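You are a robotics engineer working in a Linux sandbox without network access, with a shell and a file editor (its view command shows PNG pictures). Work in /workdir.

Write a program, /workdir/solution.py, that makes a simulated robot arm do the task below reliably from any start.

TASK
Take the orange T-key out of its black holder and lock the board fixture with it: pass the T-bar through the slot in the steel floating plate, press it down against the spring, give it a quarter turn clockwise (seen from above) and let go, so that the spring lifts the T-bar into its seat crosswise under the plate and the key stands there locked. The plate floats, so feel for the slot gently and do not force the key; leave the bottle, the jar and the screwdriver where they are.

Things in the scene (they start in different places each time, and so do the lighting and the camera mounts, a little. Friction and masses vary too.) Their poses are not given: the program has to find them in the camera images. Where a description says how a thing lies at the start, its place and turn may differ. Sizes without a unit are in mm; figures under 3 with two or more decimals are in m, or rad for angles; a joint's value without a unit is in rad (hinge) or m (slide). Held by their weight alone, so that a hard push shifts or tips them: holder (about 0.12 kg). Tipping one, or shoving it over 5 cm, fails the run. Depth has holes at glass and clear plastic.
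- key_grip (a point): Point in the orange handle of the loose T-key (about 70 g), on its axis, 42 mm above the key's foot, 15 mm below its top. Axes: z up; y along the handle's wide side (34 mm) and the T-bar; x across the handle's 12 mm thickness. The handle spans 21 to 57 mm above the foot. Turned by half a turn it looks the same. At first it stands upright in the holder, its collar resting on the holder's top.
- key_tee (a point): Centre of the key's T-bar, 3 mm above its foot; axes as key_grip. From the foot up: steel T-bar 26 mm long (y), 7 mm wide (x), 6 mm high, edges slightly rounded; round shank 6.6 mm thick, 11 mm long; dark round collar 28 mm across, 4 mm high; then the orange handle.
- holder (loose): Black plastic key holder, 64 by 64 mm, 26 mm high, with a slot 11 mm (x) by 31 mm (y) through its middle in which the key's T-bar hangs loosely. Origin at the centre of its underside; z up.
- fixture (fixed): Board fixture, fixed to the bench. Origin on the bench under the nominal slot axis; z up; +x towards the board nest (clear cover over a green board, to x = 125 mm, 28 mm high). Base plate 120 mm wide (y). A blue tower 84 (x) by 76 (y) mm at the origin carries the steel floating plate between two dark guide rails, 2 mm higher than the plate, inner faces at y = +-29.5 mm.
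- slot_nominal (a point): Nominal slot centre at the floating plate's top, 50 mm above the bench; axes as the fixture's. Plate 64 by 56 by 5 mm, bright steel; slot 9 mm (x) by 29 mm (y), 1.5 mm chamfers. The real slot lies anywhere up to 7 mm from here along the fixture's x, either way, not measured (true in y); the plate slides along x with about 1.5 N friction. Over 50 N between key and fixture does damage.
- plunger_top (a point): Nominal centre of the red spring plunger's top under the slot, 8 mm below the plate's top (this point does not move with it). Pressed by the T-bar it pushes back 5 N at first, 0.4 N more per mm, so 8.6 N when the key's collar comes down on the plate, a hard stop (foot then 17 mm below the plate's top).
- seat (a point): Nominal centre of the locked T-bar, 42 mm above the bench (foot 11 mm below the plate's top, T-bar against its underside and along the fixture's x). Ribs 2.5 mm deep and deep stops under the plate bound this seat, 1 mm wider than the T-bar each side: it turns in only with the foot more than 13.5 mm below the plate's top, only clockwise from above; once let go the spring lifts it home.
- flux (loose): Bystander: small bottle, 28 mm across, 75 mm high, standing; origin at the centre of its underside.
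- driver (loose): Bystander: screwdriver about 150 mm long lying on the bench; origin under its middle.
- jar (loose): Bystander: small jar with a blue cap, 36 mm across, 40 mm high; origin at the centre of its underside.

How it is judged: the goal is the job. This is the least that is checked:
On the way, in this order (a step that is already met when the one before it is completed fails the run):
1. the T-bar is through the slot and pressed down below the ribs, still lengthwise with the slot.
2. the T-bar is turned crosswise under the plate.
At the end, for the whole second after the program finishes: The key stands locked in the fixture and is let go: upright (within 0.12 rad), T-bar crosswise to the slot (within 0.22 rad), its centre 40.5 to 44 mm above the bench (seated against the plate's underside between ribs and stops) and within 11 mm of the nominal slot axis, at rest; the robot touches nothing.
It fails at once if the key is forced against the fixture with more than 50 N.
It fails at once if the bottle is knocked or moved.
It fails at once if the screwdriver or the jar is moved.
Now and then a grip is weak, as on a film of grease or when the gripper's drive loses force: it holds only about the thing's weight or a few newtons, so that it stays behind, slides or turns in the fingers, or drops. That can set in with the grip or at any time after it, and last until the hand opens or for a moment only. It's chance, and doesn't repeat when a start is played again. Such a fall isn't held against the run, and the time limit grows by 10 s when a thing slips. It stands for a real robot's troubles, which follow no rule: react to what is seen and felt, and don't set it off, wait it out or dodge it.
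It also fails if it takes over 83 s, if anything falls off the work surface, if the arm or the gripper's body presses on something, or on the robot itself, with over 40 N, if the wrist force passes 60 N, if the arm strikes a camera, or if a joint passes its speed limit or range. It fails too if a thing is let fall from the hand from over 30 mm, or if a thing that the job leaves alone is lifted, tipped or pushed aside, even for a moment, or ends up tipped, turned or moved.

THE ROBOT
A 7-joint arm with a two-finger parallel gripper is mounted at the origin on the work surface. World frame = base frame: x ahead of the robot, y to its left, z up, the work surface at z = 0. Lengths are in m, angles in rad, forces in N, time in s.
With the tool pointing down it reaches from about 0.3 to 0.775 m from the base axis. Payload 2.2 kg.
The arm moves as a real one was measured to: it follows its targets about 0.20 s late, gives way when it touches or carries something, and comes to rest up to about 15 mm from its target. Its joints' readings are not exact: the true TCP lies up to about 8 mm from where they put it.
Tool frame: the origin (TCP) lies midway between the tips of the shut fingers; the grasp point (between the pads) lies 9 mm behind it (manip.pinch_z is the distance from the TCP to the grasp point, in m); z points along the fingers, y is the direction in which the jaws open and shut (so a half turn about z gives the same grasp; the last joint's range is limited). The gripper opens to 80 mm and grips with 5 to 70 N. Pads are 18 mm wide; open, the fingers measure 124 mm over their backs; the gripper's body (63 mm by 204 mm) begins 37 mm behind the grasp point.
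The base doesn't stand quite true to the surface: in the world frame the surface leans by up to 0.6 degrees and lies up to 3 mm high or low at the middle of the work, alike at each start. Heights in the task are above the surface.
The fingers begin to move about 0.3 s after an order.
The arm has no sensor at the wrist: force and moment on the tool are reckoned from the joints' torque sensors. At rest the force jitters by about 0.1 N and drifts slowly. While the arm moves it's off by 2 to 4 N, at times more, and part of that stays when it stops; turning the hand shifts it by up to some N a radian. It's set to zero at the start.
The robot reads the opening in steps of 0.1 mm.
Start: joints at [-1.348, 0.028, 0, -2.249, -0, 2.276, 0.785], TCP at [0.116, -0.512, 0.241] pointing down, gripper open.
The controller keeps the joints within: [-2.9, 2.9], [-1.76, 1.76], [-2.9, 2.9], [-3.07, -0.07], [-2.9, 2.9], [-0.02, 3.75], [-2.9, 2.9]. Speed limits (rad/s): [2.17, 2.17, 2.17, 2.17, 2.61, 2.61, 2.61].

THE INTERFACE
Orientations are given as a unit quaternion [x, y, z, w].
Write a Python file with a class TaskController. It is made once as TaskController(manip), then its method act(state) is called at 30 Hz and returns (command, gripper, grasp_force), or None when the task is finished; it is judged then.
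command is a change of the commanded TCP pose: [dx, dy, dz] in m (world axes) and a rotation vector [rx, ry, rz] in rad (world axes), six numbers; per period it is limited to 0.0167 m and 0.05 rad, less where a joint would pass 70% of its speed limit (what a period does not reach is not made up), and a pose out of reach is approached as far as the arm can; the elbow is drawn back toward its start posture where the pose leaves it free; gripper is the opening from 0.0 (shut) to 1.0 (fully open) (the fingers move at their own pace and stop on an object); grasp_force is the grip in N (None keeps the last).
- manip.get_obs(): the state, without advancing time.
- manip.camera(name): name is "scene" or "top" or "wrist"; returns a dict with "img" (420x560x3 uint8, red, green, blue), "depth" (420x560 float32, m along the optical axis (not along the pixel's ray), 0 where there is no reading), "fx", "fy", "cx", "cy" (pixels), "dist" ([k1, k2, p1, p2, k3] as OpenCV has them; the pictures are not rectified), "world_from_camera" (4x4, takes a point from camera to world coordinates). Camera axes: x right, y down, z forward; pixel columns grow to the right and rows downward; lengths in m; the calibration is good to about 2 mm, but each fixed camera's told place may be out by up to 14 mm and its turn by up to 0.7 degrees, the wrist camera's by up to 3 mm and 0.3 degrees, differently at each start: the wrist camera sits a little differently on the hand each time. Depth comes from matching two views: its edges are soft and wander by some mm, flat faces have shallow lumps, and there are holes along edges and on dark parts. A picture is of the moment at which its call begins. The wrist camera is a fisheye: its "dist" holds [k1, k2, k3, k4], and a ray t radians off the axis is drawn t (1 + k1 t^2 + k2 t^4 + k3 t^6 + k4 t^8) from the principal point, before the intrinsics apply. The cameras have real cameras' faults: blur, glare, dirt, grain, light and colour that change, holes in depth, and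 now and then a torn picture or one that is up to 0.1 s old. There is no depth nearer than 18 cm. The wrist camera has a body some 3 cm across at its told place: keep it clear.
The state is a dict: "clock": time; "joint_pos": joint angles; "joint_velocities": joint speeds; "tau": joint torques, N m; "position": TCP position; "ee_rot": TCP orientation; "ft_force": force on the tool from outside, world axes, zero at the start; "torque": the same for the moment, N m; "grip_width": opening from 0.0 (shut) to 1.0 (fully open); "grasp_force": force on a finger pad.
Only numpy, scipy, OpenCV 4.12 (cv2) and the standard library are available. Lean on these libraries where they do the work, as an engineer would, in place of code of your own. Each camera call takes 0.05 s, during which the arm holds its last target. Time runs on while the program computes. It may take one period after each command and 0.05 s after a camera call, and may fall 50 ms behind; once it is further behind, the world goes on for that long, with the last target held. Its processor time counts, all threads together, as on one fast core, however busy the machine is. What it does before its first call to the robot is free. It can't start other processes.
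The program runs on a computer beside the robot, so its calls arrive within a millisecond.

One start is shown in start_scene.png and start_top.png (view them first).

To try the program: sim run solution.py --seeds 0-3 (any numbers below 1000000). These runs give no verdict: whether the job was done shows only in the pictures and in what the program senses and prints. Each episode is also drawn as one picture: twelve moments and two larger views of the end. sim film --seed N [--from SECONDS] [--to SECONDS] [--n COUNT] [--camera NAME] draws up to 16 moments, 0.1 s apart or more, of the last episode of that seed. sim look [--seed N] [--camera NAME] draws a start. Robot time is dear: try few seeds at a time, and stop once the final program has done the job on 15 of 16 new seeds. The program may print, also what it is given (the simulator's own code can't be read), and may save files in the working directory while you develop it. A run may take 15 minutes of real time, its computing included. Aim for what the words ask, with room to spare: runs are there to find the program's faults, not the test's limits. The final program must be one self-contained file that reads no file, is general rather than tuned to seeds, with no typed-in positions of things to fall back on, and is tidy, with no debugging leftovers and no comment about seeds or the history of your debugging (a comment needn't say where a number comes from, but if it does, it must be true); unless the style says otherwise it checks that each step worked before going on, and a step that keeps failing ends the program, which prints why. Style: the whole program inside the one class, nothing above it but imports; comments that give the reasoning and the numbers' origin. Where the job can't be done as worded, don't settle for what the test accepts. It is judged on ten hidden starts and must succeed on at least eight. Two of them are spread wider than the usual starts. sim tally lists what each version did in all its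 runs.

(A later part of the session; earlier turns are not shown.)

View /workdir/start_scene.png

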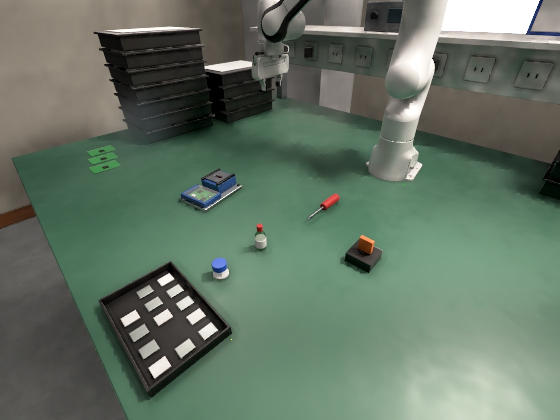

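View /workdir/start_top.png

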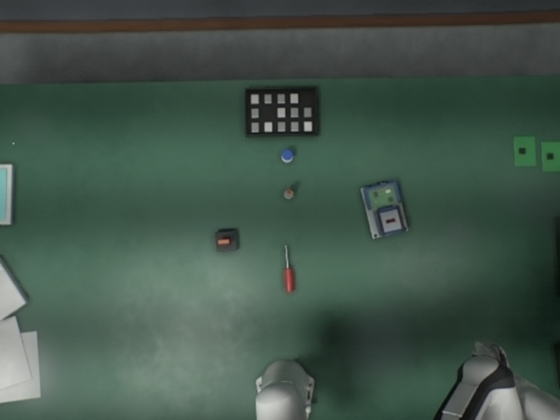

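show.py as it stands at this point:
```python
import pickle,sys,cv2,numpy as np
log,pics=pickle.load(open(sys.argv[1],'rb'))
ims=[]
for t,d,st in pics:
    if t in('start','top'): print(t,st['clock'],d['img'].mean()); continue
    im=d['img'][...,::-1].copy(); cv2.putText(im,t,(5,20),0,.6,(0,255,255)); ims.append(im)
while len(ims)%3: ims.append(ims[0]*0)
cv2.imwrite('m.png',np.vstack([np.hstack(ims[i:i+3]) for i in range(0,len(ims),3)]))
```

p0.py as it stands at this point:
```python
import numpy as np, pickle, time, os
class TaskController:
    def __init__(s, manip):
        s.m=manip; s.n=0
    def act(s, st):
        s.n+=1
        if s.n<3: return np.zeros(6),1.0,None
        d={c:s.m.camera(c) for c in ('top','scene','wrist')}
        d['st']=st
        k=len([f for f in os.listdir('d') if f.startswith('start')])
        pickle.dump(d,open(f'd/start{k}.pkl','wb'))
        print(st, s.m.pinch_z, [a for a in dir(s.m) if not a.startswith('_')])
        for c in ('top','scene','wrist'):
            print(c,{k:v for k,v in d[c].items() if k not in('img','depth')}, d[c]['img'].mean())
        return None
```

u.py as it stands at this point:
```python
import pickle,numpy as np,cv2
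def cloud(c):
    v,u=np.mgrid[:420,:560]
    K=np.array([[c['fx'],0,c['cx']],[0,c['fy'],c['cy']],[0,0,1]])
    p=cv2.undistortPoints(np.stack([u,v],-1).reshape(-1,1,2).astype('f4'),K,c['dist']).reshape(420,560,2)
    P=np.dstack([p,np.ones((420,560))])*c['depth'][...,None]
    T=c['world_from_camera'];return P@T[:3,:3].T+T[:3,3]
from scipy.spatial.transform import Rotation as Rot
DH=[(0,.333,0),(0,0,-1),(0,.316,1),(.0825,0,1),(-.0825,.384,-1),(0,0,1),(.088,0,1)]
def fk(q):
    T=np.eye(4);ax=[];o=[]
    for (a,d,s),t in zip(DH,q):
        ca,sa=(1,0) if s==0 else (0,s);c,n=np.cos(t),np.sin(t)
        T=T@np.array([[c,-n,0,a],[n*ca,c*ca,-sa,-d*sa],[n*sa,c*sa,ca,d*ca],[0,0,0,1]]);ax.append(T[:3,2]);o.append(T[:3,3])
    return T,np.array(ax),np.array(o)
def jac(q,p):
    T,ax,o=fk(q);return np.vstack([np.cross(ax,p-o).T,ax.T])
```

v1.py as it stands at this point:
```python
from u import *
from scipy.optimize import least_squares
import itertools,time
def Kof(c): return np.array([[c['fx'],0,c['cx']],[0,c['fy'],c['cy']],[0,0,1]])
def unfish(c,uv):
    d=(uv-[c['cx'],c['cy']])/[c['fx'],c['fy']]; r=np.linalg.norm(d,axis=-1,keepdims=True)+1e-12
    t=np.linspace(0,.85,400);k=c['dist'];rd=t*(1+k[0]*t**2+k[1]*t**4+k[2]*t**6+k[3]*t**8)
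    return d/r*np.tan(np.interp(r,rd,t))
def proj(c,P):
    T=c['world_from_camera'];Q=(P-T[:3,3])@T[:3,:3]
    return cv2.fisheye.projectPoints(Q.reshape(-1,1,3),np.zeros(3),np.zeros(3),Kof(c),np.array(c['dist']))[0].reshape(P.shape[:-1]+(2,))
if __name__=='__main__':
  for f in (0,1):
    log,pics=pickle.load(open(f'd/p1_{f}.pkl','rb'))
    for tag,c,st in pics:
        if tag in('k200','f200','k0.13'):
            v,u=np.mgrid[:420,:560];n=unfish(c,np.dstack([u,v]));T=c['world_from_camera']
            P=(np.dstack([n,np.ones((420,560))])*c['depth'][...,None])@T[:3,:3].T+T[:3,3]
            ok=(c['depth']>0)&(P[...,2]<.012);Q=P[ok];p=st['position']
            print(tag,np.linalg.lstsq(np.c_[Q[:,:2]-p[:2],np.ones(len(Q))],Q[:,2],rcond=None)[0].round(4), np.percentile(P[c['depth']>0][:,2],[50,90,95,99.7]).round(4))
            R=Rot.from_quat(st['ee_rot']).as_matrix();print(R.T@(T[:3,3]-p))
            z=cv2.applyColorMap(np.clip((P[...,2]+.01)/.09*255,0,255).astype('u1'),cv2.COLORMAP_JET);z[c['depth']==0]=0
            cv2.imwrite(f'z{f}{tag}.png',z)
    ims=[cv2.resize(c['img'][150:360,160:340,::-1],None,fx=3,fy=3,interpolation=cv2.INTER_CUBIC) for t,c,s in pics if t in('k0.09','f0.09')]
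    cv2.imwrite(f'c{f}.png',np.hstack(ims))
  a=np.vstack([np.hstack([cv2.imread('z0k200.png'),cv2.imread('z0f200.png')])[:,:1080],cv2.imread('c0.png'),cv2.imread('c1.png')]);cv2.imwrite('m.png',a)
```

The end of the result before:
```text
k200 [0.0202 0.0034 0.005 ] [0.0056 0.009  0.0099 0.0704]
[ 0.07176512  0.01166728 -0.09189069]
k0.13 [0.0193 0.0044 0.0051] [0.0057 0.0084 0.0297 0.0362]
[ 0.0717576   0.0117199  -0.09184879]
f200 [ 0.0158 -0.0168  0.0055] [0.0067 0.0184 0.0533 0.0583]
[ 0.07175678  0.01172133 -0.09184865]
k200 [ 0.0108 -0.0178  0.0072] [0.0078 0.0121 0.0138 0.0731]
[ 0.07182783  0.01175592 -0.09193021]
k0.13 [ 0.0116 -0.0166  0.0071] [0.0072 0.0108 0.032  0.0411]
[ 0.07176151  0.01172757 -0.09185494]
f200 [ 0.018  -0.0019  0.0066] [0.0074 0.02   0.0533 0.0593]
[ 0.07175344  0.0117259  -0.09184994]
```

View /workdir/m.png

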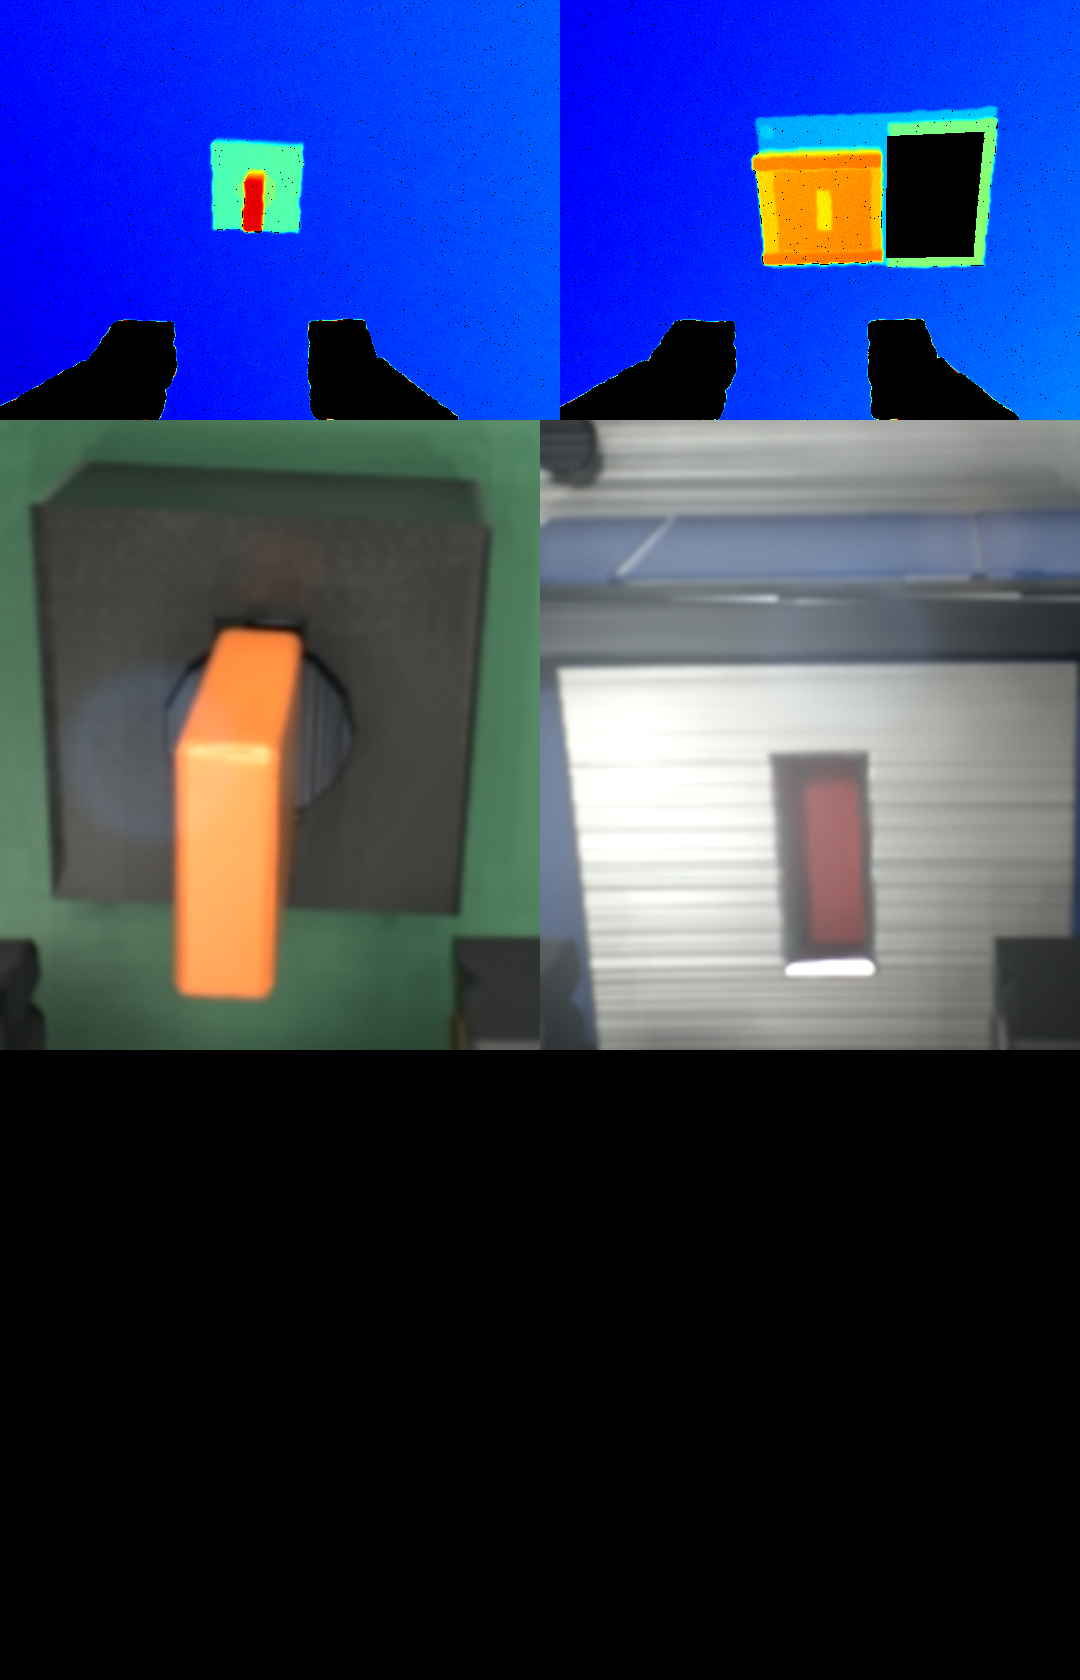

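```bash
cd /workdir; python3 show.py d/p1_1.pkl; python3 -c "
import pickle
for t,c,s in pickle.load(open('d/p1_1.pkl','rb'))[1]: print(t,c['img'].max(),(c['depth']>0).mean())"
for s in $(seq 10 49); do f=$(sim look --seed $s --camera wrist | awk '{print $2}'); echo $s $f; done > looks.txt; python3 -c "
import cv2,numpy as np
ims=[]
for l in open('looks.txt'):
    s,f=l.split();im=cv2.imread(f);ims.append(cv2.putText(cv2.resize(im,(200,150)),s,(3,15),0,.5,(0,255,255)))
cv2.imwrite('m.png',np.vstack([np.hstack(ims[i:i+8]) for i in range(0,40,8)]))"
```

View /workdir/m.png

```text
start 0.0 0.0
start 0.15 0.0
start 0.3 0.0
start 0.45 0.0
start 0.6 0.0
top 0.75 109.78555272108844
start 0 0.789187925170068
start 0 0.7948044217687075
start 0 0.7914795918367347
start 0 0.790531462585034
start 0 0.7911649659863945
top 255 0.9470365646258503
k200 6 0.7910926870748299
k0.13 9 0.7824149659863946
k0.09 1 0.35823979591836735
f200 7 0.7444090136054422
f0.13 14 0.6838137755102041
f0.09 1 0.15555272108843538
turned 62 0.27895408163265306
shut 60 0.27767857142857144
```

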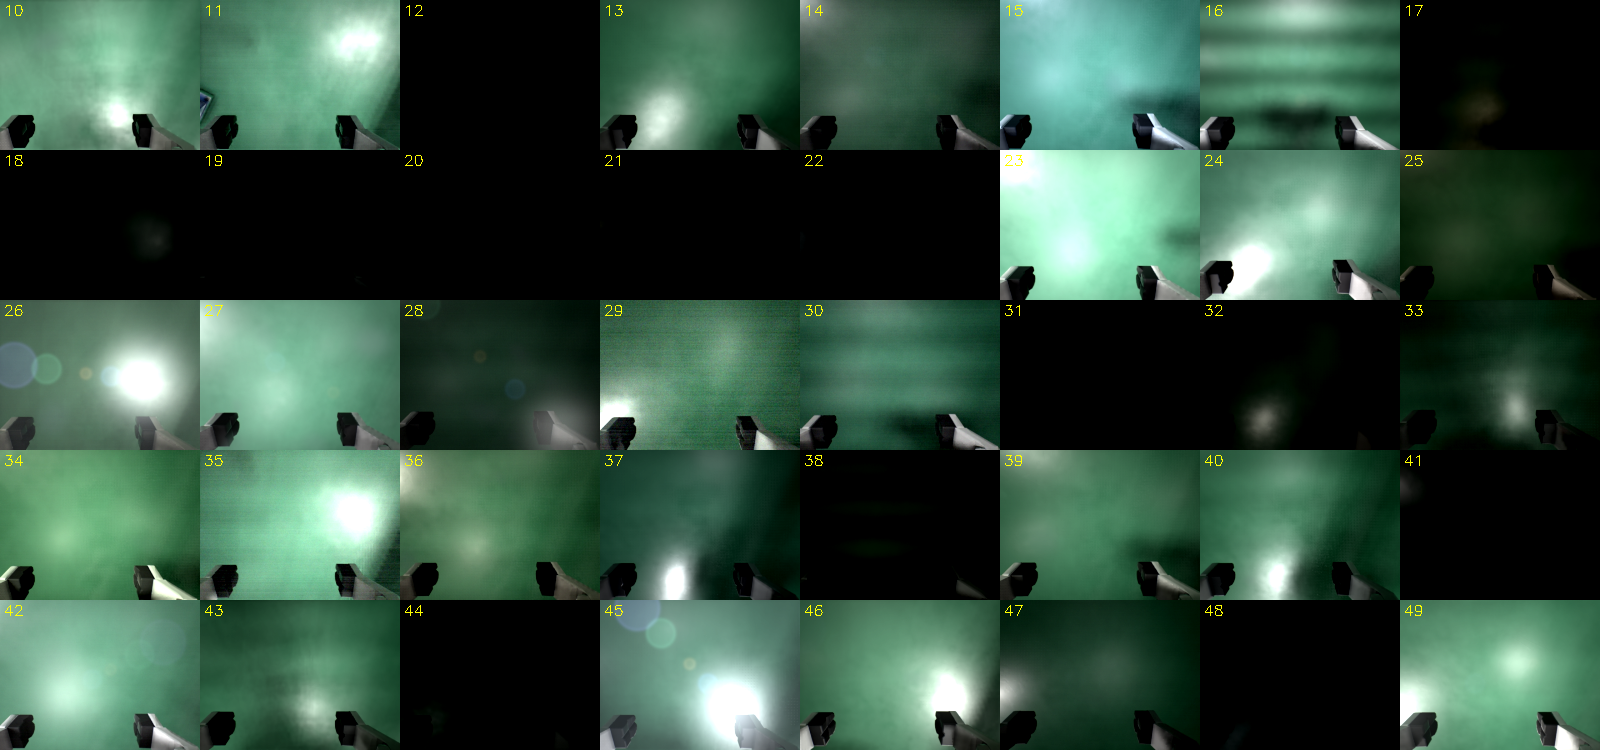

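```bash
cd /workdir; for s in $(seq 10 57); do f=$(sim look --seed $s --camera top | awk '{print $2}'); echo $s $f; done > looks.txt; python3 -c "
import cv2,numpy as np
ims=[]
for l in open('looks.txt'):
    s,f=l.split();im=cv2.imread(f)[90:330,130:440];ims.append(cv2.putText(cv2.resize(im,(232,180)),s,(3,15),0,.5,(0,255,255)))
cv2.imwrite('m.png',np.vstack([np.hstack(ims[i:i+8]) for i in range(0,48,8)]))
from v1 import *
ims=[]
for f in (0,1):
  for t,c,s in pickle.load(open(f'd/p1_{f}.pkl','rb'))[1]:
    if t in('k200','f200','f0.13'):
      v,u=np.mgrid[:420,:560];n=unfish(c,np.dstack([u,v]));T=c['world_from_camera']
      P=(np.dstack([n,np.ones((420,560))])*c['depth'][...,None])@T[:3,:3].T+T[:3,3]
      lo,hi=(.02,.075) if t[0]=='k' else (.04,.062)
      z=cv2.applyColorMap(np.clip((P[...,2]-lo)/(hi-lo)*255,0,255).astype('u1'),cv2.COLORMAP_JET);z[c['depth']==0]=0
      ims.append(cv2.resize(z[130:350,150:360],None,fx=3,fy=3,interpolation=0))
cv2.imwrite('a.png',np.vstack([np.hstack(ims[:3]),np.hstack(ims[3:])]))
"
```

View /workdir/m.png

View /workdir/a.png

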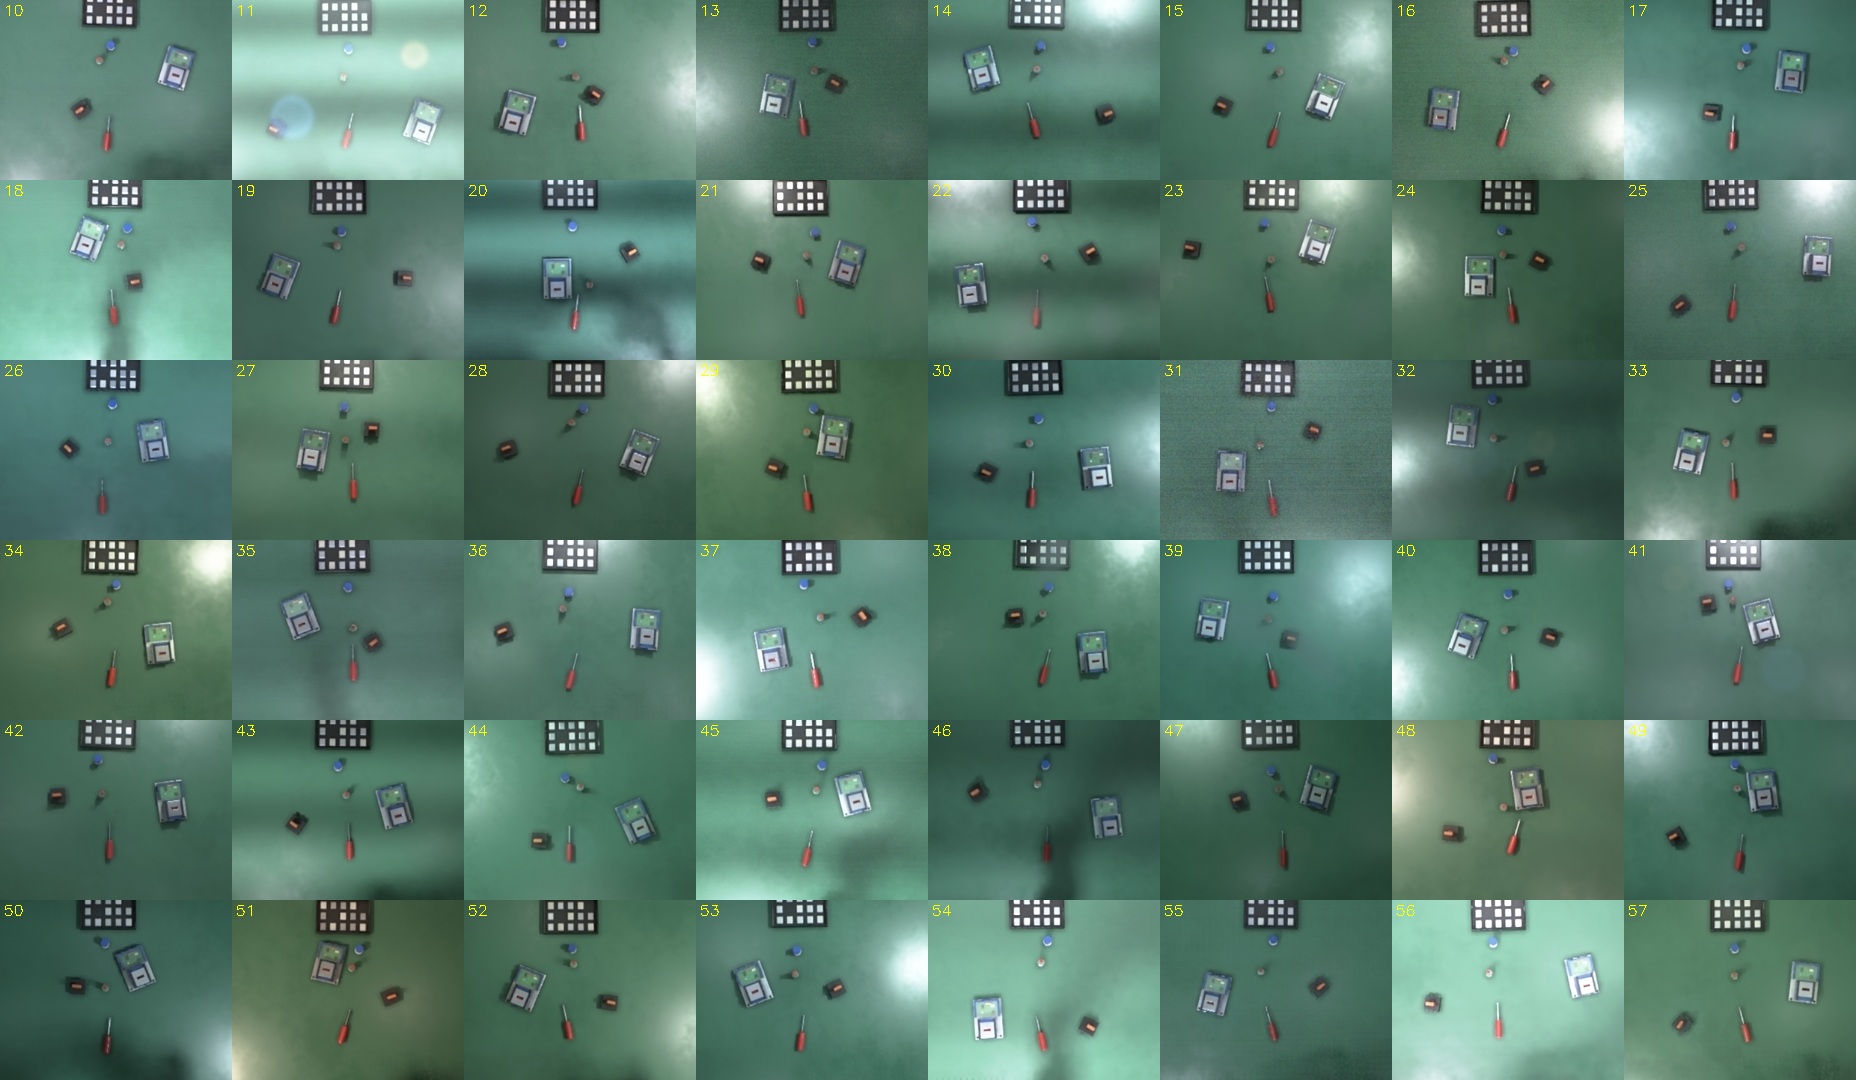

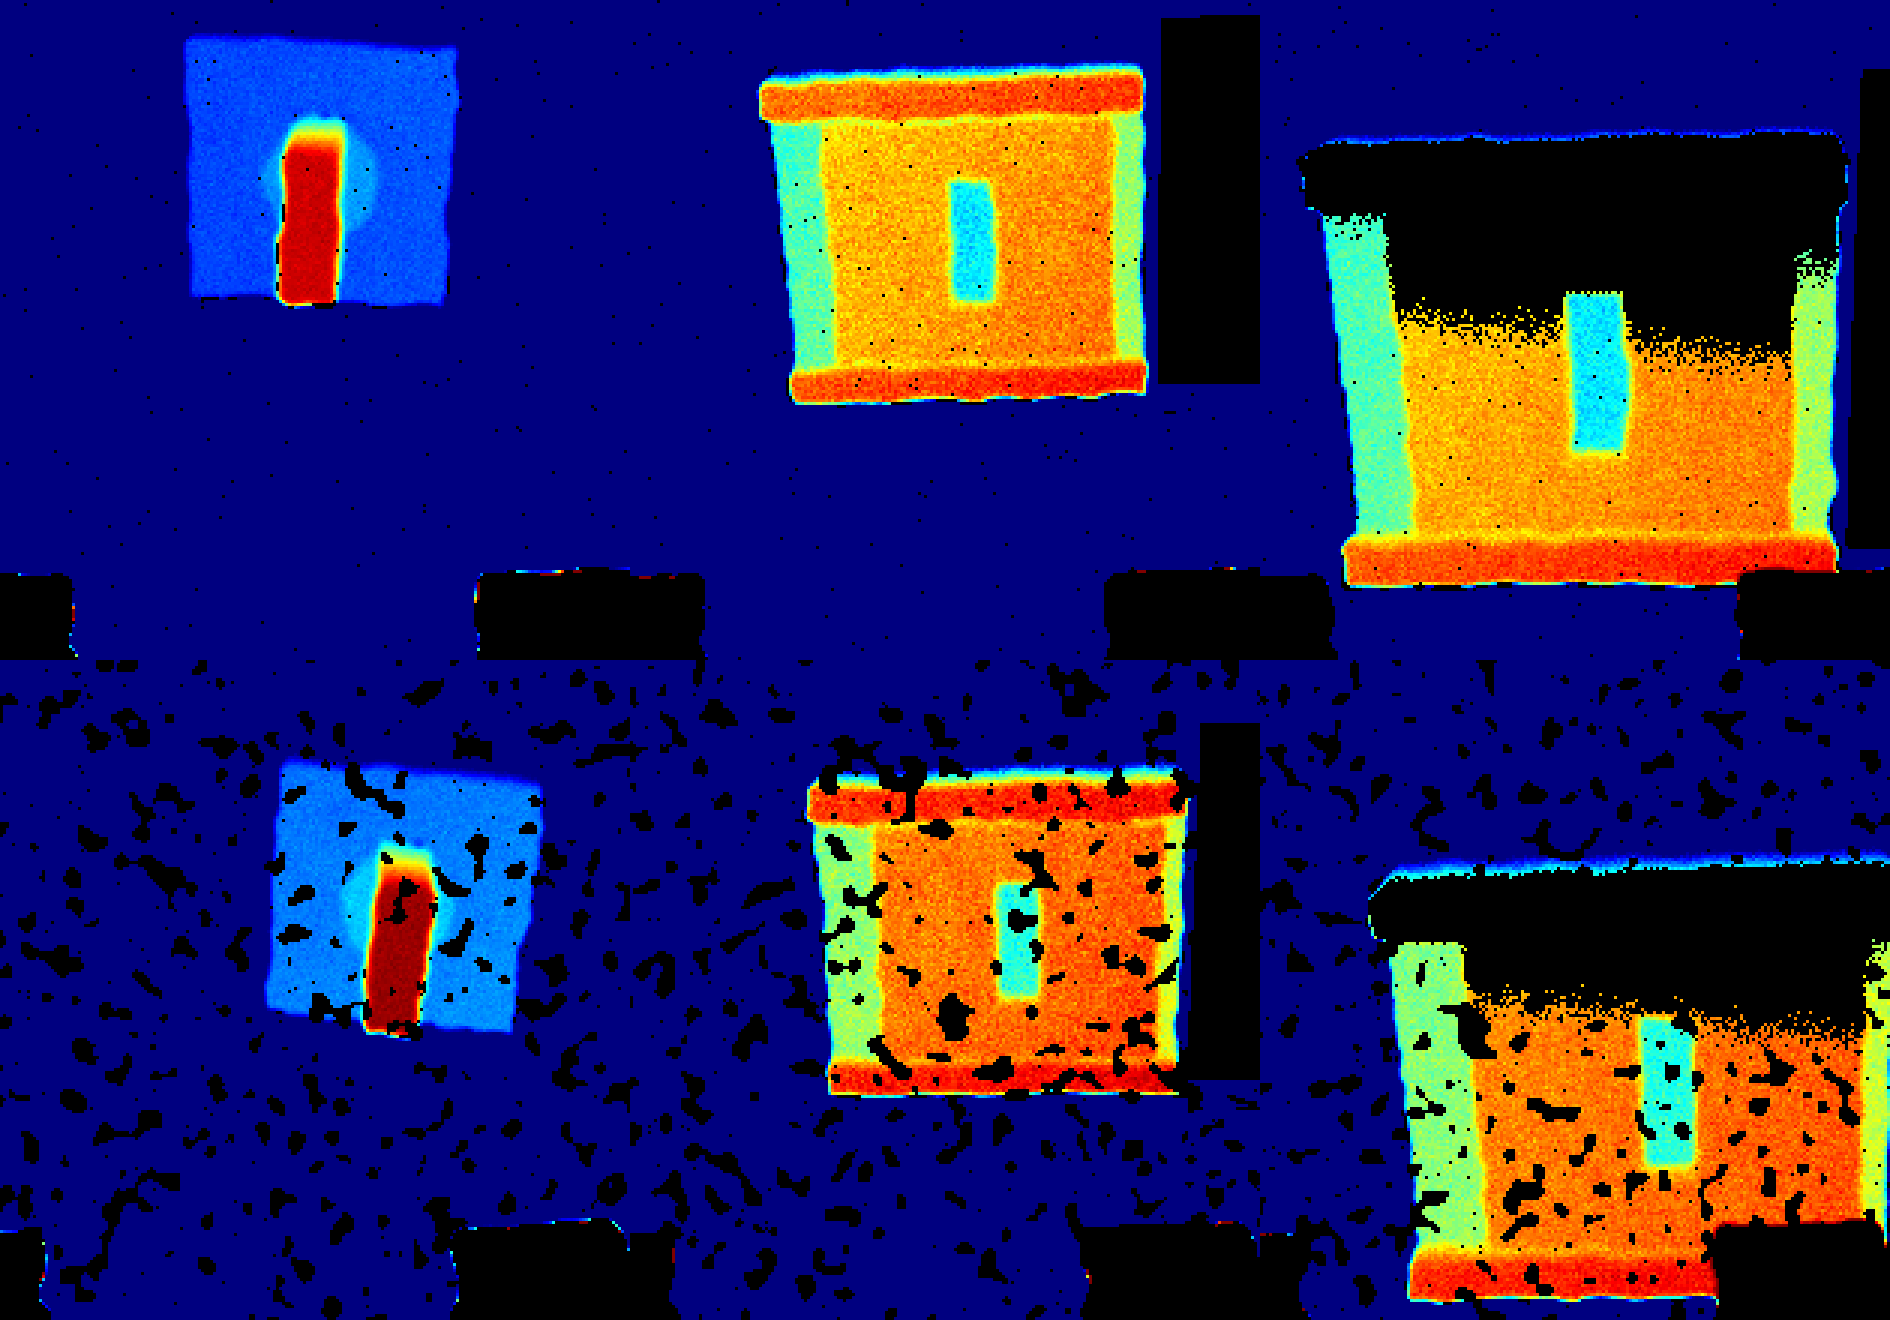

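```bash
cd /workdir; cat > p0.py <<'E'
import numpy as np, pickle
class TaskController:
    def __init__(s, manip): s.m=manip
    def act(s, st):
        d={c:[s.m.camera(c) for i in range(4)] for c in ('top','wrist')}
        k=int(d['top'][0]['img'].sum())%100000
        pickle.dump(d,open(f'd/top_{k}.pkl','wb')); print(k)
E
sim run p0.py --seeds 10-21 | grep -A2 ran | grep -v -e peaks -e printed -e '--' | head -3; python3 -c "
from u import *
import glob
ims=[]
for f in sorted(glob.glob('d/top_*')):
  d=pickle.load(open(f,'rb'));c=dict(d['top'][0]);D=np.array([x['depth'] for x in d['top']]);D[D==0]=np.nan
  c['depth']=np.nan_to_num(np.nanmedian(D,0));P=cloud(c)
  z=cv2.applyColorMap(np.clip((P[...,2]+.02)/.1*255,0,255).astype('u1'),cv2.COLORMAP_JET);z[c['depth']==0]=0
  ims.append(cv2.resize(z[90:330,130:440],None,fx=1.5,fy=1.5,interpolation=0))
  print(f,[round(float((x['depth']>0).mean()),2) for x in d['wrist']],(np.array([x['depth'] for x in d['wrist']])>0).any(0).mean().round(3),d['wrist'][0]['img'].mean().round())
cv2.imwrite('m.png',np.vstack([np.hstack(ims[i:i+4]) for i in range(0,12,4)]))
" 2>/dev/null
```

View /workdir/m.png

```text
seed 10: ran (1.7 s)
seed 11: ran (1.7 s)
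seed 12: ran (1.7 s)
d/top_27804.pkl [0.79, 0.79, 0.78, 0.79] 0.912 1.0
d/top_29350.pkl [0.79, 0.8, 0.8, 0.79] 0.917 0.0
d/top_34628.pkl [0.91, 0.91, 0.91, 0.91] 0.918 109.0
d/top_39277.pkl [0.92, 0.91, 0.92, 0.92] 0.922 88.0
d/top_40041.pkl [0.91, 0.91, 0.91, 0.91] 0.918 124.0
d/top_58785.pkl [0.79, 0.79, 0.79, 0.79] 0.914 0.0
d/top_61189.pkl [0.79, 0.79, 0.79, 0.78] 0.914 0.0
d/top_63783.pkl [0.8, 0.79, 0.79, 0.8] 0.922 1.0
d/top_67857.pkl [0.9, 0.9, 0.9, 0.9] 0.917 52.0
d/top_68412.pkl [0.78, 0.79, 0.78, 0.79] 0.912 0.0
d/top_68897.pkl [0.91, 0.91, 0.91, 0.91] 0.917 124.0
d/top_72801.pkl [0.91, 0.9, 0.91, 0.91] 0.915 81.0
```

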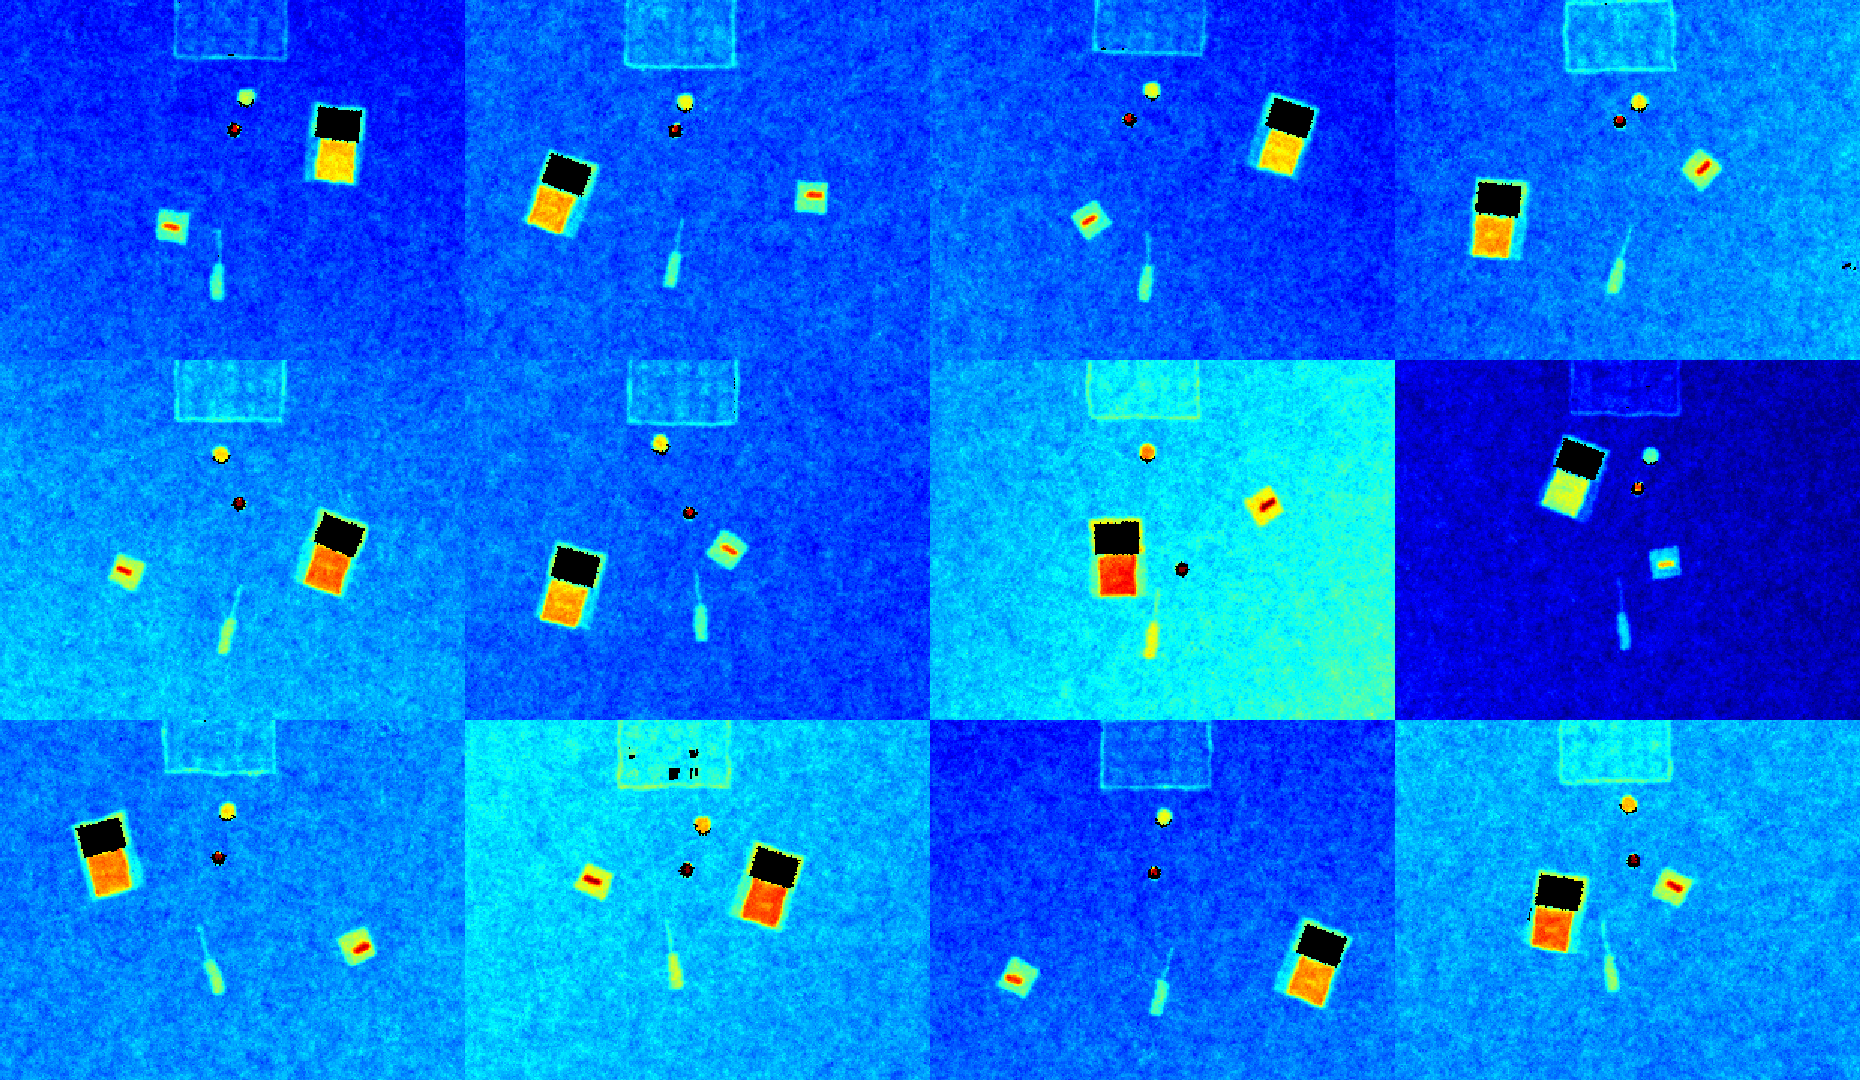

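```bash
cd /workdir; cat > solution.py <<'E'
from collections import deque
from types import SimpleNamespace

import cv2
import numpy as np
from scipy import ndimage
from scipy.optimize import least_squares
from scipy.spatial.transform import Rotation


class TaskController:
    DT = 1 / 30
    LAG = 7
    KP, KI = 0.6, 4.0
    GRIP = 40.0
    AJAR = 0.42
    KEY_TOP, KEY_GRIP = 0.057, 0.043
    PLATE, STOP, SEAT = 0.050, 0.017, 0.011
    RANGE = 0.215

    class Failure(Exception):
        pass

    def __init__(self, manip):
        self.manip = manip
        self.opening, self.force = 1.0, self.GRIP
        self.eye_shift = np.zeros(3)
        self.rays = {}
        self.script = self.main()

    def act(self, state):
        self.state = state
        self.pos = np.array(state["position"])
        self.rot = Rotation.from_quat(state["ee_rot"])
        try:
            return next(self.script), self.opening, self.force
        except StopIteration:
            return None
        except self.Failure as why:
            print("Giving up:", why)
            return None

    def say(self, *a):
        print("%.1f" % self.state["clock"], *[np.round(x, 4) if isinstance(x, (float, np.ndarray)) else x for x in a])

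    # ------------------------------------------------------------ motion
    @staticmethod
    def wrap(a, period=2 * np.pi):
        return (a + period / 2) % period - period / 2

    @staticmethod
    def heading(rot):
        x = rot.apply([1, 0, 0])
        return np.arctan2(x[1], x[0])

    def down(self, yaw):
        return self.level * Rotation.from_euler("xz", [np.pi, yaw])

    def start_servo(self):
        self.ref_pos, self.ref_rot = self.pos, self.rot
        self.cmd_pos, self.cmd_rot = self.pos, self.rot
        self.trail = deque([(self.pos, self.rot)] * self.LAG, self.LAG)
        self.bias = np.zeros(6)
        self.error = np.zeros(6)

    def tick(self, pos=None, rot=None, stiff=(1, 1, 1, 1, 1, 1)):
        if pos is not None:
            self.ref_pos = np.array(pos)
        if rot is not None:
            self.ref_rot = rot
        due_pos, due_rot = self.trail[0]
        self.trail.append((self.ref_pos, self.ref_rot))
        self.error = np.r_[due_pos - self.pos, (due_rot * self.rot.inv()).as_rotvec()]
        cap = np.repeat([0.004, 0.02], 3)
        error = np.clip(self.error, -cap, cap) * stiff
        self.bias = np.clip(self.bias + self.KI * self.DT * error, -5 * cap, 5 * cap)
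        push = self.bias + self.KP * error
        move = self.ref_pos + push[:3] - self.cmd_pos
        turn = (Rotation.from_rotvec(push[3:]) * self.ref_rot * self.cmd_rot.inv()).as_rotvec()
        move *= min(1, 0.016 / (np.linalg.norm(move) + 1e-12))
        turn *= min(1, 0.049 / (np.linalg.norm(turn) + 1e-12))
        self.cmd_pos = self.cmd_pos + move
        self.cmd_rot = Rotation.from_rotvec(turn) * self.cmd_rot
        return np.r_[move, turn]

    def wait(self, seconds, **how):
        for _ in range(round(seconds / self.DT)):
            yield self.tick(**how)

    def settle(self, tolerance, patience=1.5):
        yield from self.wait(self.LAG * self.DT)
        calm = 0
        for _ in range(round(patience / self.DT)):
            yield self.tick()
            near = np.linalg.norm(self.error[:3]) < tolerance and np.linalg.norm(self.error[3:]) < 10 * tolerance
            calm = calm + 1 if near else 0
            if calm >= 4:
                return

    def move(self, pos, rot=None, speed=0.22, spin=0.85, **how):
        rot = self.ref_rot if rot is None else rot
        start, start_rot = self.ref_pos, self.ref_rot
        polar = lambda p: np.array([np.hypot(p[0], p[1]), np.arctan2(p[1], p[0]), p[2]])
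        a, b = polar(start), polar(pos)
        yaw = self.heading(rot) - self.heading(start_rot)
        yaw = self.twist(rot, pos) - self.twist(start_rot, start) + b[1] - a[1]
        rest = (Rotation.from_euler("z", -yaw) * rot * start_rot.inv()).as_rotvec()
        length = np.linalg.norm((b - a) * [1, (a[0] + b[0]) / 2, 1])
        seconds = max(length / speed, max(abs(yaw), abs(yaw - b[1] + a[1]), np.linalg.norm(rest)) / spin, 3 * np.sqrt(length) * (length < .15), 0.3)
        for s in np.linspace(0, 1, round(seconds / self.DT) + 1)[1:]:
            s = s * s * (3 - 2 * s)
            r, phi, z = a + s * (b - a)
            yield self.tick([r * np.cos(phi), r * np.sin(phi), z],
                            Rotation.from_euler("z", s * yaw) * Rotation.from_rotvec(s * rest) * start_rot, **how)

    def twist(self, rot, pos):
        return self.wrap(self.heading(rot) - np.arctan2(pos[1], pos[0]) - np.pi / 4) + np.pi / 4

    def hand_yaw(self, yaw, pos, twist=np.pi / 2):
        best = np.arctan2(pos[1], pos[0]) + twist
        return best + self.wrap(yaw - best, np.pi)

    # ------------------------------------------------------------ vision
    def project(self, view, points):
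        local = (points.reshape(-1, 3) - view.eye) @ view.axes
        model = cv2.fisheye if view.name == "wrist" else cv2
        pixels = model.projectPoints(local[:, None], np.zeros(3), np.zeros(3), view.matrix, view.dist)[0]
        return pixels.reshape(points.shape[:-1] + (2,)).astype(np.float32)

    def survey(self, name, count=4):
        shots = [self.manip.camera(name) for _ in range(count)]
        shot = shots[count // 2]
        view = SimpleNamespace(name=name, dist=np.array(shot["dist"], float), img=shot["img"])
        view.matrix = np.array([[shot["fx"], 0, shot["cx"]], [0, shot["fy"], shot["cy"]], [0, 0, 1]])
        pose = np.array(shot["world_from_camera"])
        view.axes, view.eye = pose[:3, :3], pose[:3, 3]
        if name == "wrist":
            view.eye = view.eye + self.rot.apply(self.eye_shift)
        stack = np.array([s["depth"] for s in shots])
        view.seen = (stack > 0).sum(0)
        stack = np.sort(np.where(stack > 0, stack, np.nan), axis=0)
        depth = sum(np.take_along_axis(stack, k[None], 0)[0] for k in ((view.seen - 1) // 2, view.seen // 2)) / 2
        if name not in self.rays:
            pixels = np.indices(depth.shape, float)[::-1].reshape(2, -1).T[:, None].copy()
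            model = cv2.fisheye if name == "wrist" else cv2
            flat = model.undistortPoints(pixels, view.matrix, view.dist).reshape(depth.shape + (2,))
            self.rays[name] = np.dstack([flat, np.ones(depth.shape)])
        points = (self.rays[name] * depth[..., None]) @ view.axes.T + view.eye
        some = points[::5, ::5].reshape(-1, 3)
        some = some[(np.hypot(some[:, 0], some[:, 1]) < 0.8) & (some[:, 0] > 0.2) & (abs(some[:, 2]) < 0.04)]
        if len(some) < 200:
            raise self.Failure(f"the {name} camera does not see the bench")
        design = np.c_[some[:, :2], np.ones(len(some))]
        plane = np.array([0, 0, np.percentile(some[:, 2], 40)])
        for band in (0.012, 0.008, 0.005, 0.003, 0.003):
            on = abs(design @ plane - some[:, 2]) < band
            plane = np.linalg.lstsq(design[on], some[on, 2], rcond=None)[0]
        view.level = Rotation.align_vectors([[-plane[0], -plane[1], 1]], [[0, 0, 1]])[0]
        view.origin = np.array([0, 0, plane[2]])
        view.height = ((points - view.origin) @ view.level.apply([0, 0, 1])).astype(np.float32)
        return view

    def sample(self, view, image, xy, height):
        points = np.concatenate([xy, np.full(xy.shape[:-1] + (1,), height)], -1)
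        pixels = self.project(view, points @ view.level.as_matrix().T + view.origin)
        return cv2.remap(image, pixels, None, cv2.INTER_LINEAR, borderValue=np.nan)

    @staticmethod
    def grid(half, cell):
        n = round(half / cell)
        return np.moveaxis(np.mgrid[-n:n + 1, -n:n + 1], 0, -1) * cell

    @staticmethod
    def box(xy, half_x, half_y, soft):
        return np.clip(0.5 + np.minimum(half_x - abs(xy[..., 0]), half_y - abs(xy[..., 1])) / soft, 0, 1)

    @staticmethod
    def turned(xy, yaw):
        c, s = np.cos(yaw), np.sin(yaw)
        return xy @ np.array([[c, s], [-s, c]])

    def match(self, view, image, height, model, size, near, reach, yaws, cell):
        xy = self.grid(reach + size, cell) + near[:2]
        relief = self.sample(view, image, xy, height)
        known = np.isfinite(relief)
        filled = relief[tuple(ndimage.distance_transform_edt(~known, return_distances=False, return_indices=True))]
        filled = np.nan_to_num(filled)
        patch = self.grid(size, cell)
        best = (np.inf,)
        for yaw in yaws:
            shape, weight = model(self.turned(patch, -yaw))
            cost = cv2.matchTemplate(filled, shape.astype(np.float32), cv2.TM_SQDIFF, mask=weight.astype(np.float32))
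            i, j = np.unravel_index(cost.argmin(), cost.shape)
            best = min(best, (cost[i, j] / weight.sum(), *xy[i + len(patch) // 2, j + len(patch) // 2], yaw))
        pose = np.array(best[1:])
        used = known & model(self.turned(xy - pose[:2], -pose[2]))[1]
        if used.sum() < 0.4 * weight.sum():
            return pose, np.inf
        xy, relief = xy[used], relief[used]
        misfit = lambda p: model(self.turned(xy - p[:2], -p[2]))[0] - relief
        fit = least_squares(misfit, pose, x_scale=[1, 1, 40], loss="soft_l1", f_scale=0.3, max_nfev=15)
        return fit.x, np.sqrt(np.mean(fit.fun ** 2))

    def found(self, view, pose, height, misfit):
        return SimpleNamespace(pos=view.level.apply([*pose[:2], height]) + view.origin, yaw=pose[2],
                               height=height, misfit=misfit, level=view.level)

    def bench_xy(self, view, pos):
        return view.level.inv().apply(pos - view.origin)[:2]

    def find_layout(self):
        view = self.survey("top")
        below = self.bench_xy(view, view.eye)
        relief = np.clip(np.nan_to_num(view.height, nan=0.025), 0, 0.08) / 0.05

        def fixture(xy):
            tower, nest = self.box(xy, 0.042, 0.038, 0.008), self.box(xy - [0.084, 0], 0.040, 0.050, 0.008)
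            return tower + 0.5 * nest * (1 - tower), self.box(xy - [0.035, 0], 0.095, 0.065, 1e-6) > 0.5

        def holder(xy):
            return (0.52 * self.box(xy, 0.032, 0.032, 0.008) + 0.7 * self.box(xy, 0.006, 0.017, 0.008),
                    np.linalg.norm(xy, axis=-1) < 0.055)

        self.overview = view
        return (self.match(view, relief, self.PLATE, fixture, 0.145, below, 0.45, np.radians(range(0, 360, 15)), 0.006),
                self.match(view, relief, 0.045, holder, 0.056, below, 0.45, np.radians(range(0, 180, 15)), 0.005))

    def find_handle(self, view, near, reach):
        near = self.bench_xy(view, near)
        heights = self.sample(view, view.height, self.grid(reach + 0.015, 0.001) + near, 0.06)
        heights = ndimage.grey_opening(np.nan_to_num(heights), footprint=np.hypot(*self.grid(4, 1).T) <= 4)
        best = None
        return heights

    def fit_handle(self, view, near, top, reach):
        def handle(xy):
            return self.box(xy, 0.006, 0.017, 0.002), self.box(xy, 0.012, 0.023, 1e-6) > 0.5
        relief = np.clip(1 - (abs(view.height - top) - 0.006) / 0.020, 0, 1)
        pose, misfit = self.match(view, relief, top, handle, 0.026, self.bench_xy(view, near), reach,
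                                  np.radians(range(0, 180, 10)), 0.001)
        face = self.turned(self.grid(1, 0.2) * [0.003, 0.012], pose[2]) + pose[:2]
        return self.found(view, pose, np.nanmedian(self.sample(view, view.height, face, top)), misfit)

    def fit_plate(self, view, near, yaw, reach, keyed=False):
        def plate(xy):
            slot, rails = self.box(xy, 0.005, 0.015, 0.002), 1 - self.box(xy, 1, 0.0295, 0.002)
            shape = self.box(xy, 0.032, 1, 0.002) * (1 - rails) - slot + 1.4 * rails
            used = self.box(xy, 0.0345, 0.035, 1e-6) > 0.5
            return shape, used & ~(keyed & (np.linalg.norm(xy, axis=-1) < 0.026))
        near = self.bench_xy(view, near)
        top = self.sample(view, view.height, self.grid(0.025, 0.002) + near, self.PLATE)
        top = top[abs(top - self.PLATE) < 0.004]
        if top.size < 50:
            return self.found(view, [*near, yaw], self.PLATE, np.inf)
        top = np.median(top)
        relief = np.clip((view.height - top) / 0.005 + 1, 0, 1.4)
        pose, misfit = self.match(view, relief, top, plate, 0.05, near, reach, yaw + np.radians(range(-10, 11, 5)), 0.001)
        face = self.turned(self.grid(1, 0.1) * [0.028, 0.025], pose[2]) + pose[:2]
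        face = self.sample(view, view.height, face, top)
        return self.found(view, pose, np.median(face[abs(face - top) < 0.003]), misfit)

    def look(self, target, yaw, fit):
        for _ in range(3):
            rot = self.down(yaw)
            pos = target + rot.apply([0.010, 0, -self.RANGE] - self.eye_in_hand)
            yield from self.move(pos, rot)
            yield from self.settle(0.0015, 0.8)
            yield from self.wait(0.2, stiff=0)
            view = self.survey("wrist")
            thing = fit(view, target)
            thing.hand, thing.view = self.rot, view
            self.say("look", thing.pos, thing.yaw, thing.height, thing.misfit, view.level.as_rotvec())
            yield self.tick()
            self.level = view.level
            off, target = np.linalg.norm((thing.pos - target)[:2]), thing.pos
            if off < 0.008:
                break
        return thing

    # ------------------------------------------------------------ the job
    def feel(self):
        return self.state["ft_force"][2]

    def main(self):
        self.start_servo()
        self.level = Rotation.identity()
        eye = np.array(self.manip.camera("wrist")["world_from_camera"])[:3, 3]
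        self.eye_in_hand = self.rot.inv().apply(eye - self.pos)
        (fixture, a), (holder, b) = self.find_layout()
        self.say("layout", fixture, a, holder, b)
        self.opening = self.AJAR
        fit_key = lambda view, near: self.fit_handle(view, near, 0.066, 0.04)
        target = np.r_[holder[:2], 0.066]
        yaw = self.hand_yaw(holder[2] + np.pi / 2, target)
        first = yield from self.look(target, yaw - np.pi / 2, fit_key)
        yaw = self.hand_yaw(first.yaw + np.pi / 2, target)
        key = yield from self.look(first.pos, yaw, fit_key)
        spread = (key.hand.as_matrix() - first.hand.as_matrix())[:2, :2]
        self.eye_shift[:2] = np.linalg.solve(spread, (first.pos - key.pos)[:2])
        key.pos += key.hand.apply(self.eye_shift)
        self.say("eye", self.eye_shift)
        fixture[:2] += key.pos[:2] - holder[:2]

        rot = self.down(self.hand_yaw(key.yaw + np.pi / 2, key.pos))
        up = self.level.apply([0, 0, 1])
        grasp = key.pos - up * (self.KEY_TOP - self.KEY_GRIP + self.manip.pinch_z)
        yield from self.move(grasp + 0.04 * up, rot)
        yield from self.move(grasp, rot)
        yield from self.settle(0.0007)
        self.say("at grasp", self.error)
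        self.opening = 0.0
        yield from self.wait(0.4)
        foot = self.rot.inv().apply(key.pos - self.KEY_TOP * up - self.pos) * [1, 0, 1]
        yield from self.wait(0.6, stiff=0)
        self.say("grip", self.state["grip_width"] * 80, self.state["grasp_force"], foot)
        self.manip.camera("wrist")
        yield from self.move(grasp + 0.03 * up)
        yield from self.move(np.r_[grasp[:2], 0.16])
        yield from self.wait(0.3)
        self.survey("wrist")

        target = np.r_[fixture[:2], self.PLATE]
        yaw = self.hand_yaw(fixture[2] + np.pi / 2, target)
        slot = yield from self.look(target, yaw, lambda view, near: self.fit_plate(view, near, fixture[2], 0.03))
        yaw = self.hand_yaw(slot.yaw + np.pi / 2, target)
        rot, up = self.down(yaw), self.level.apply([0, 0, 1])
        depth = lambda: (slot.pos - self.pos - self.rot.apply(foot)) @ up
        mouth = slot.pos - rot.apply(foot)
        yield from self.move(mouth + 0.03 * up, rot)
        yield from self.move(mouth + 0.008 * up, rot)
        yield from self.settle(0.0006)
        self.say("over slot", self.error)
        self.manip.camera("wrist")
        free = self.feel()
        while depth() < 0.006:
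            yield self.tick(self.ref_pos - up * 0.012 * self.DT, stiff=(1, 1, 0, 1, 1, 1))
            if self.feel() - free > 8:
                raise self.Failure(f"missed at {depth()}")
        self.say("in", depth(), self.error, self.feel() - free)
        while self.feel() - free < 13 and depth() < 0.035:
            yield self.tick(self.ref_pos - up * 0.02 * self.DT, stiff=(1, 1, 0, 1, 1, 1))
        yield from self.wait(0.4, stiff=(1, 1, 0, 1, 1, 1))
        self.say("pressed", depth(), self.error, self.feel() - free)
        self.manip.camera("wrist")
        axis = self.ref_pos + rot.apply(foot)
        rot = self.down(yaw - np.radians(91.5))
        yield from self.move(axis - rot.apply(foot), rot, spin=0.6, stiff=(1, 1, 0, 1, 1, 1))
        yield from self.wait(0.6, stiff=(1, 1, 0, 1, 1, 1))
        self.say("turned", depth(), self.error, self.feel() - free)
        self.manip.camera("wrist")
        while self.feel() - free > -2 and depth() > 0.005:
            yield self.tick(self.ref_pos + up * 0.02 * self.DT, stiff=(1, 1, 0, 1, 1, 1))
        yield from self.wait(0.3, stiff=0)
        self.say("eased", depth(), self.error, self.feel() - free)
        self.opening = self.AJAR
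        yield from self.wait(0.8, stiff=0)
        yield from self.move(self.ref_pos + 0.05 * up)
        key = yield from self.look(slot.pos + 0.046 * up, yaw - np.pi / 2, lambda view, near: self.fit_handle(view, near, 0.096, 0.015))
        plate = self.fit_plate(key.view, slot.pos, slot.yaw, 0.01, True)
        self.say("end", key.height - plate.height, self.wrap(key.yaw - plate.yaw - np.pi / 2, np.pi), self.turned((key.pos - plate.pos)[:2], -plate.yaw), self.turned((plate.pos - slot.pos)[:2], -plate.yaw), plate.misfit)
E
cat > devtail.py <<'E'


import pickle as _pk
class _M:
    def __init__(s,m,o): s.m=m; s.o=o; s.pinch_z=m.pinch_z
    def get_obs(s): return s.m.get_obs()
    def camera(s,n):
        d=s.m.camera(n); s.o._pics.append((n,s.o.state['clock'],d,s.o.state)); return d
_Base=TaskController
class TaskController(_Base):
    def __init__(s,m):
        s._pics=[]; s._log=[]; super().__init__(_M(m,s))
    def act(s,st):
        r=None
        try:
            r=super().act(st)
            s._log.append((st,s.ref_pos,s.cmd_pos,s.error,s.opening))
            return r
        finally:
            if r is None:
                k=int(s._pics[1][2]['img'].sum())%100000
                _pk.dump((s._log,s._pics),open(f'/workdir/d/r{k}.pkl','wb'));print('log',k)
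E
cat > dev.sh <<'E'
cd /workdir; cat solution.py devtail.py $2 > dev.py; sim run dev.py --seeds $1
E
python3 - <<'E'
import pickle,glob,time,numpy as np
from solution import *
class M:
    def __init__(s,d): s.d=d;s.i=0
    def camera(s,n): s.i+=1; return s.d[n][s.i%4]
for f in sorted(glob.glob('d/top_*')):
    c=TaskController(M(pickle.load(open(f,'rb'))));t=time.process_time();(a,b),(x,y)=c.find_layout();print(a.round(3),round(b,2),x.round(3),round(y,2),round(time.process_time()-t,2))
E
```

```text
[ 0.565 -0.211 -0.086] 0.16 [0.424 0.127 2.998] 0.06 0.18
[0.497 0.28  5.901] 0.14 [ 0.53  -0.264 -0.079] 0.09 0.17
[ 0.585 -0.283  6.026] 0.14 [0.435 0.116 0.629] 0.07 0.17
[0.436 0.263 6.127] 0.14 [ 0.569 -0.178  0.783] 0.08 0.17
[ 0.474 -0.204  5.971] 0.13 [0.465 0.216 2.763] 0.08 0.16
[0.413 0.252 5.997] 0.13 [ 0.526 -0.086  2.552] 0.07 0.17
[0.455 0.044 0.023] 0.13 [ 0.603 -0.267  0.566] 0.08 0.16
[0.624 0.127 5.916] 0.14 [ 0.481 -0.087  0.177] 0.07 0.16
[0.571 0.235 0.245] 0.15 [ 0.432 -0.287  0.452] 0.13 0.17
[ 0.553 -0.169  5.965] 0.15 [0.609 0.183 2.708] 0.09 0.17
[ 0.362 -0.321  5.966] 0.15 [0.37  0.296 2.678] 0.14 0.17
[0.491 0.145 6.076] 0.13 [ 0.579 -0.11   2.64 ] 0.09 0.17
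```

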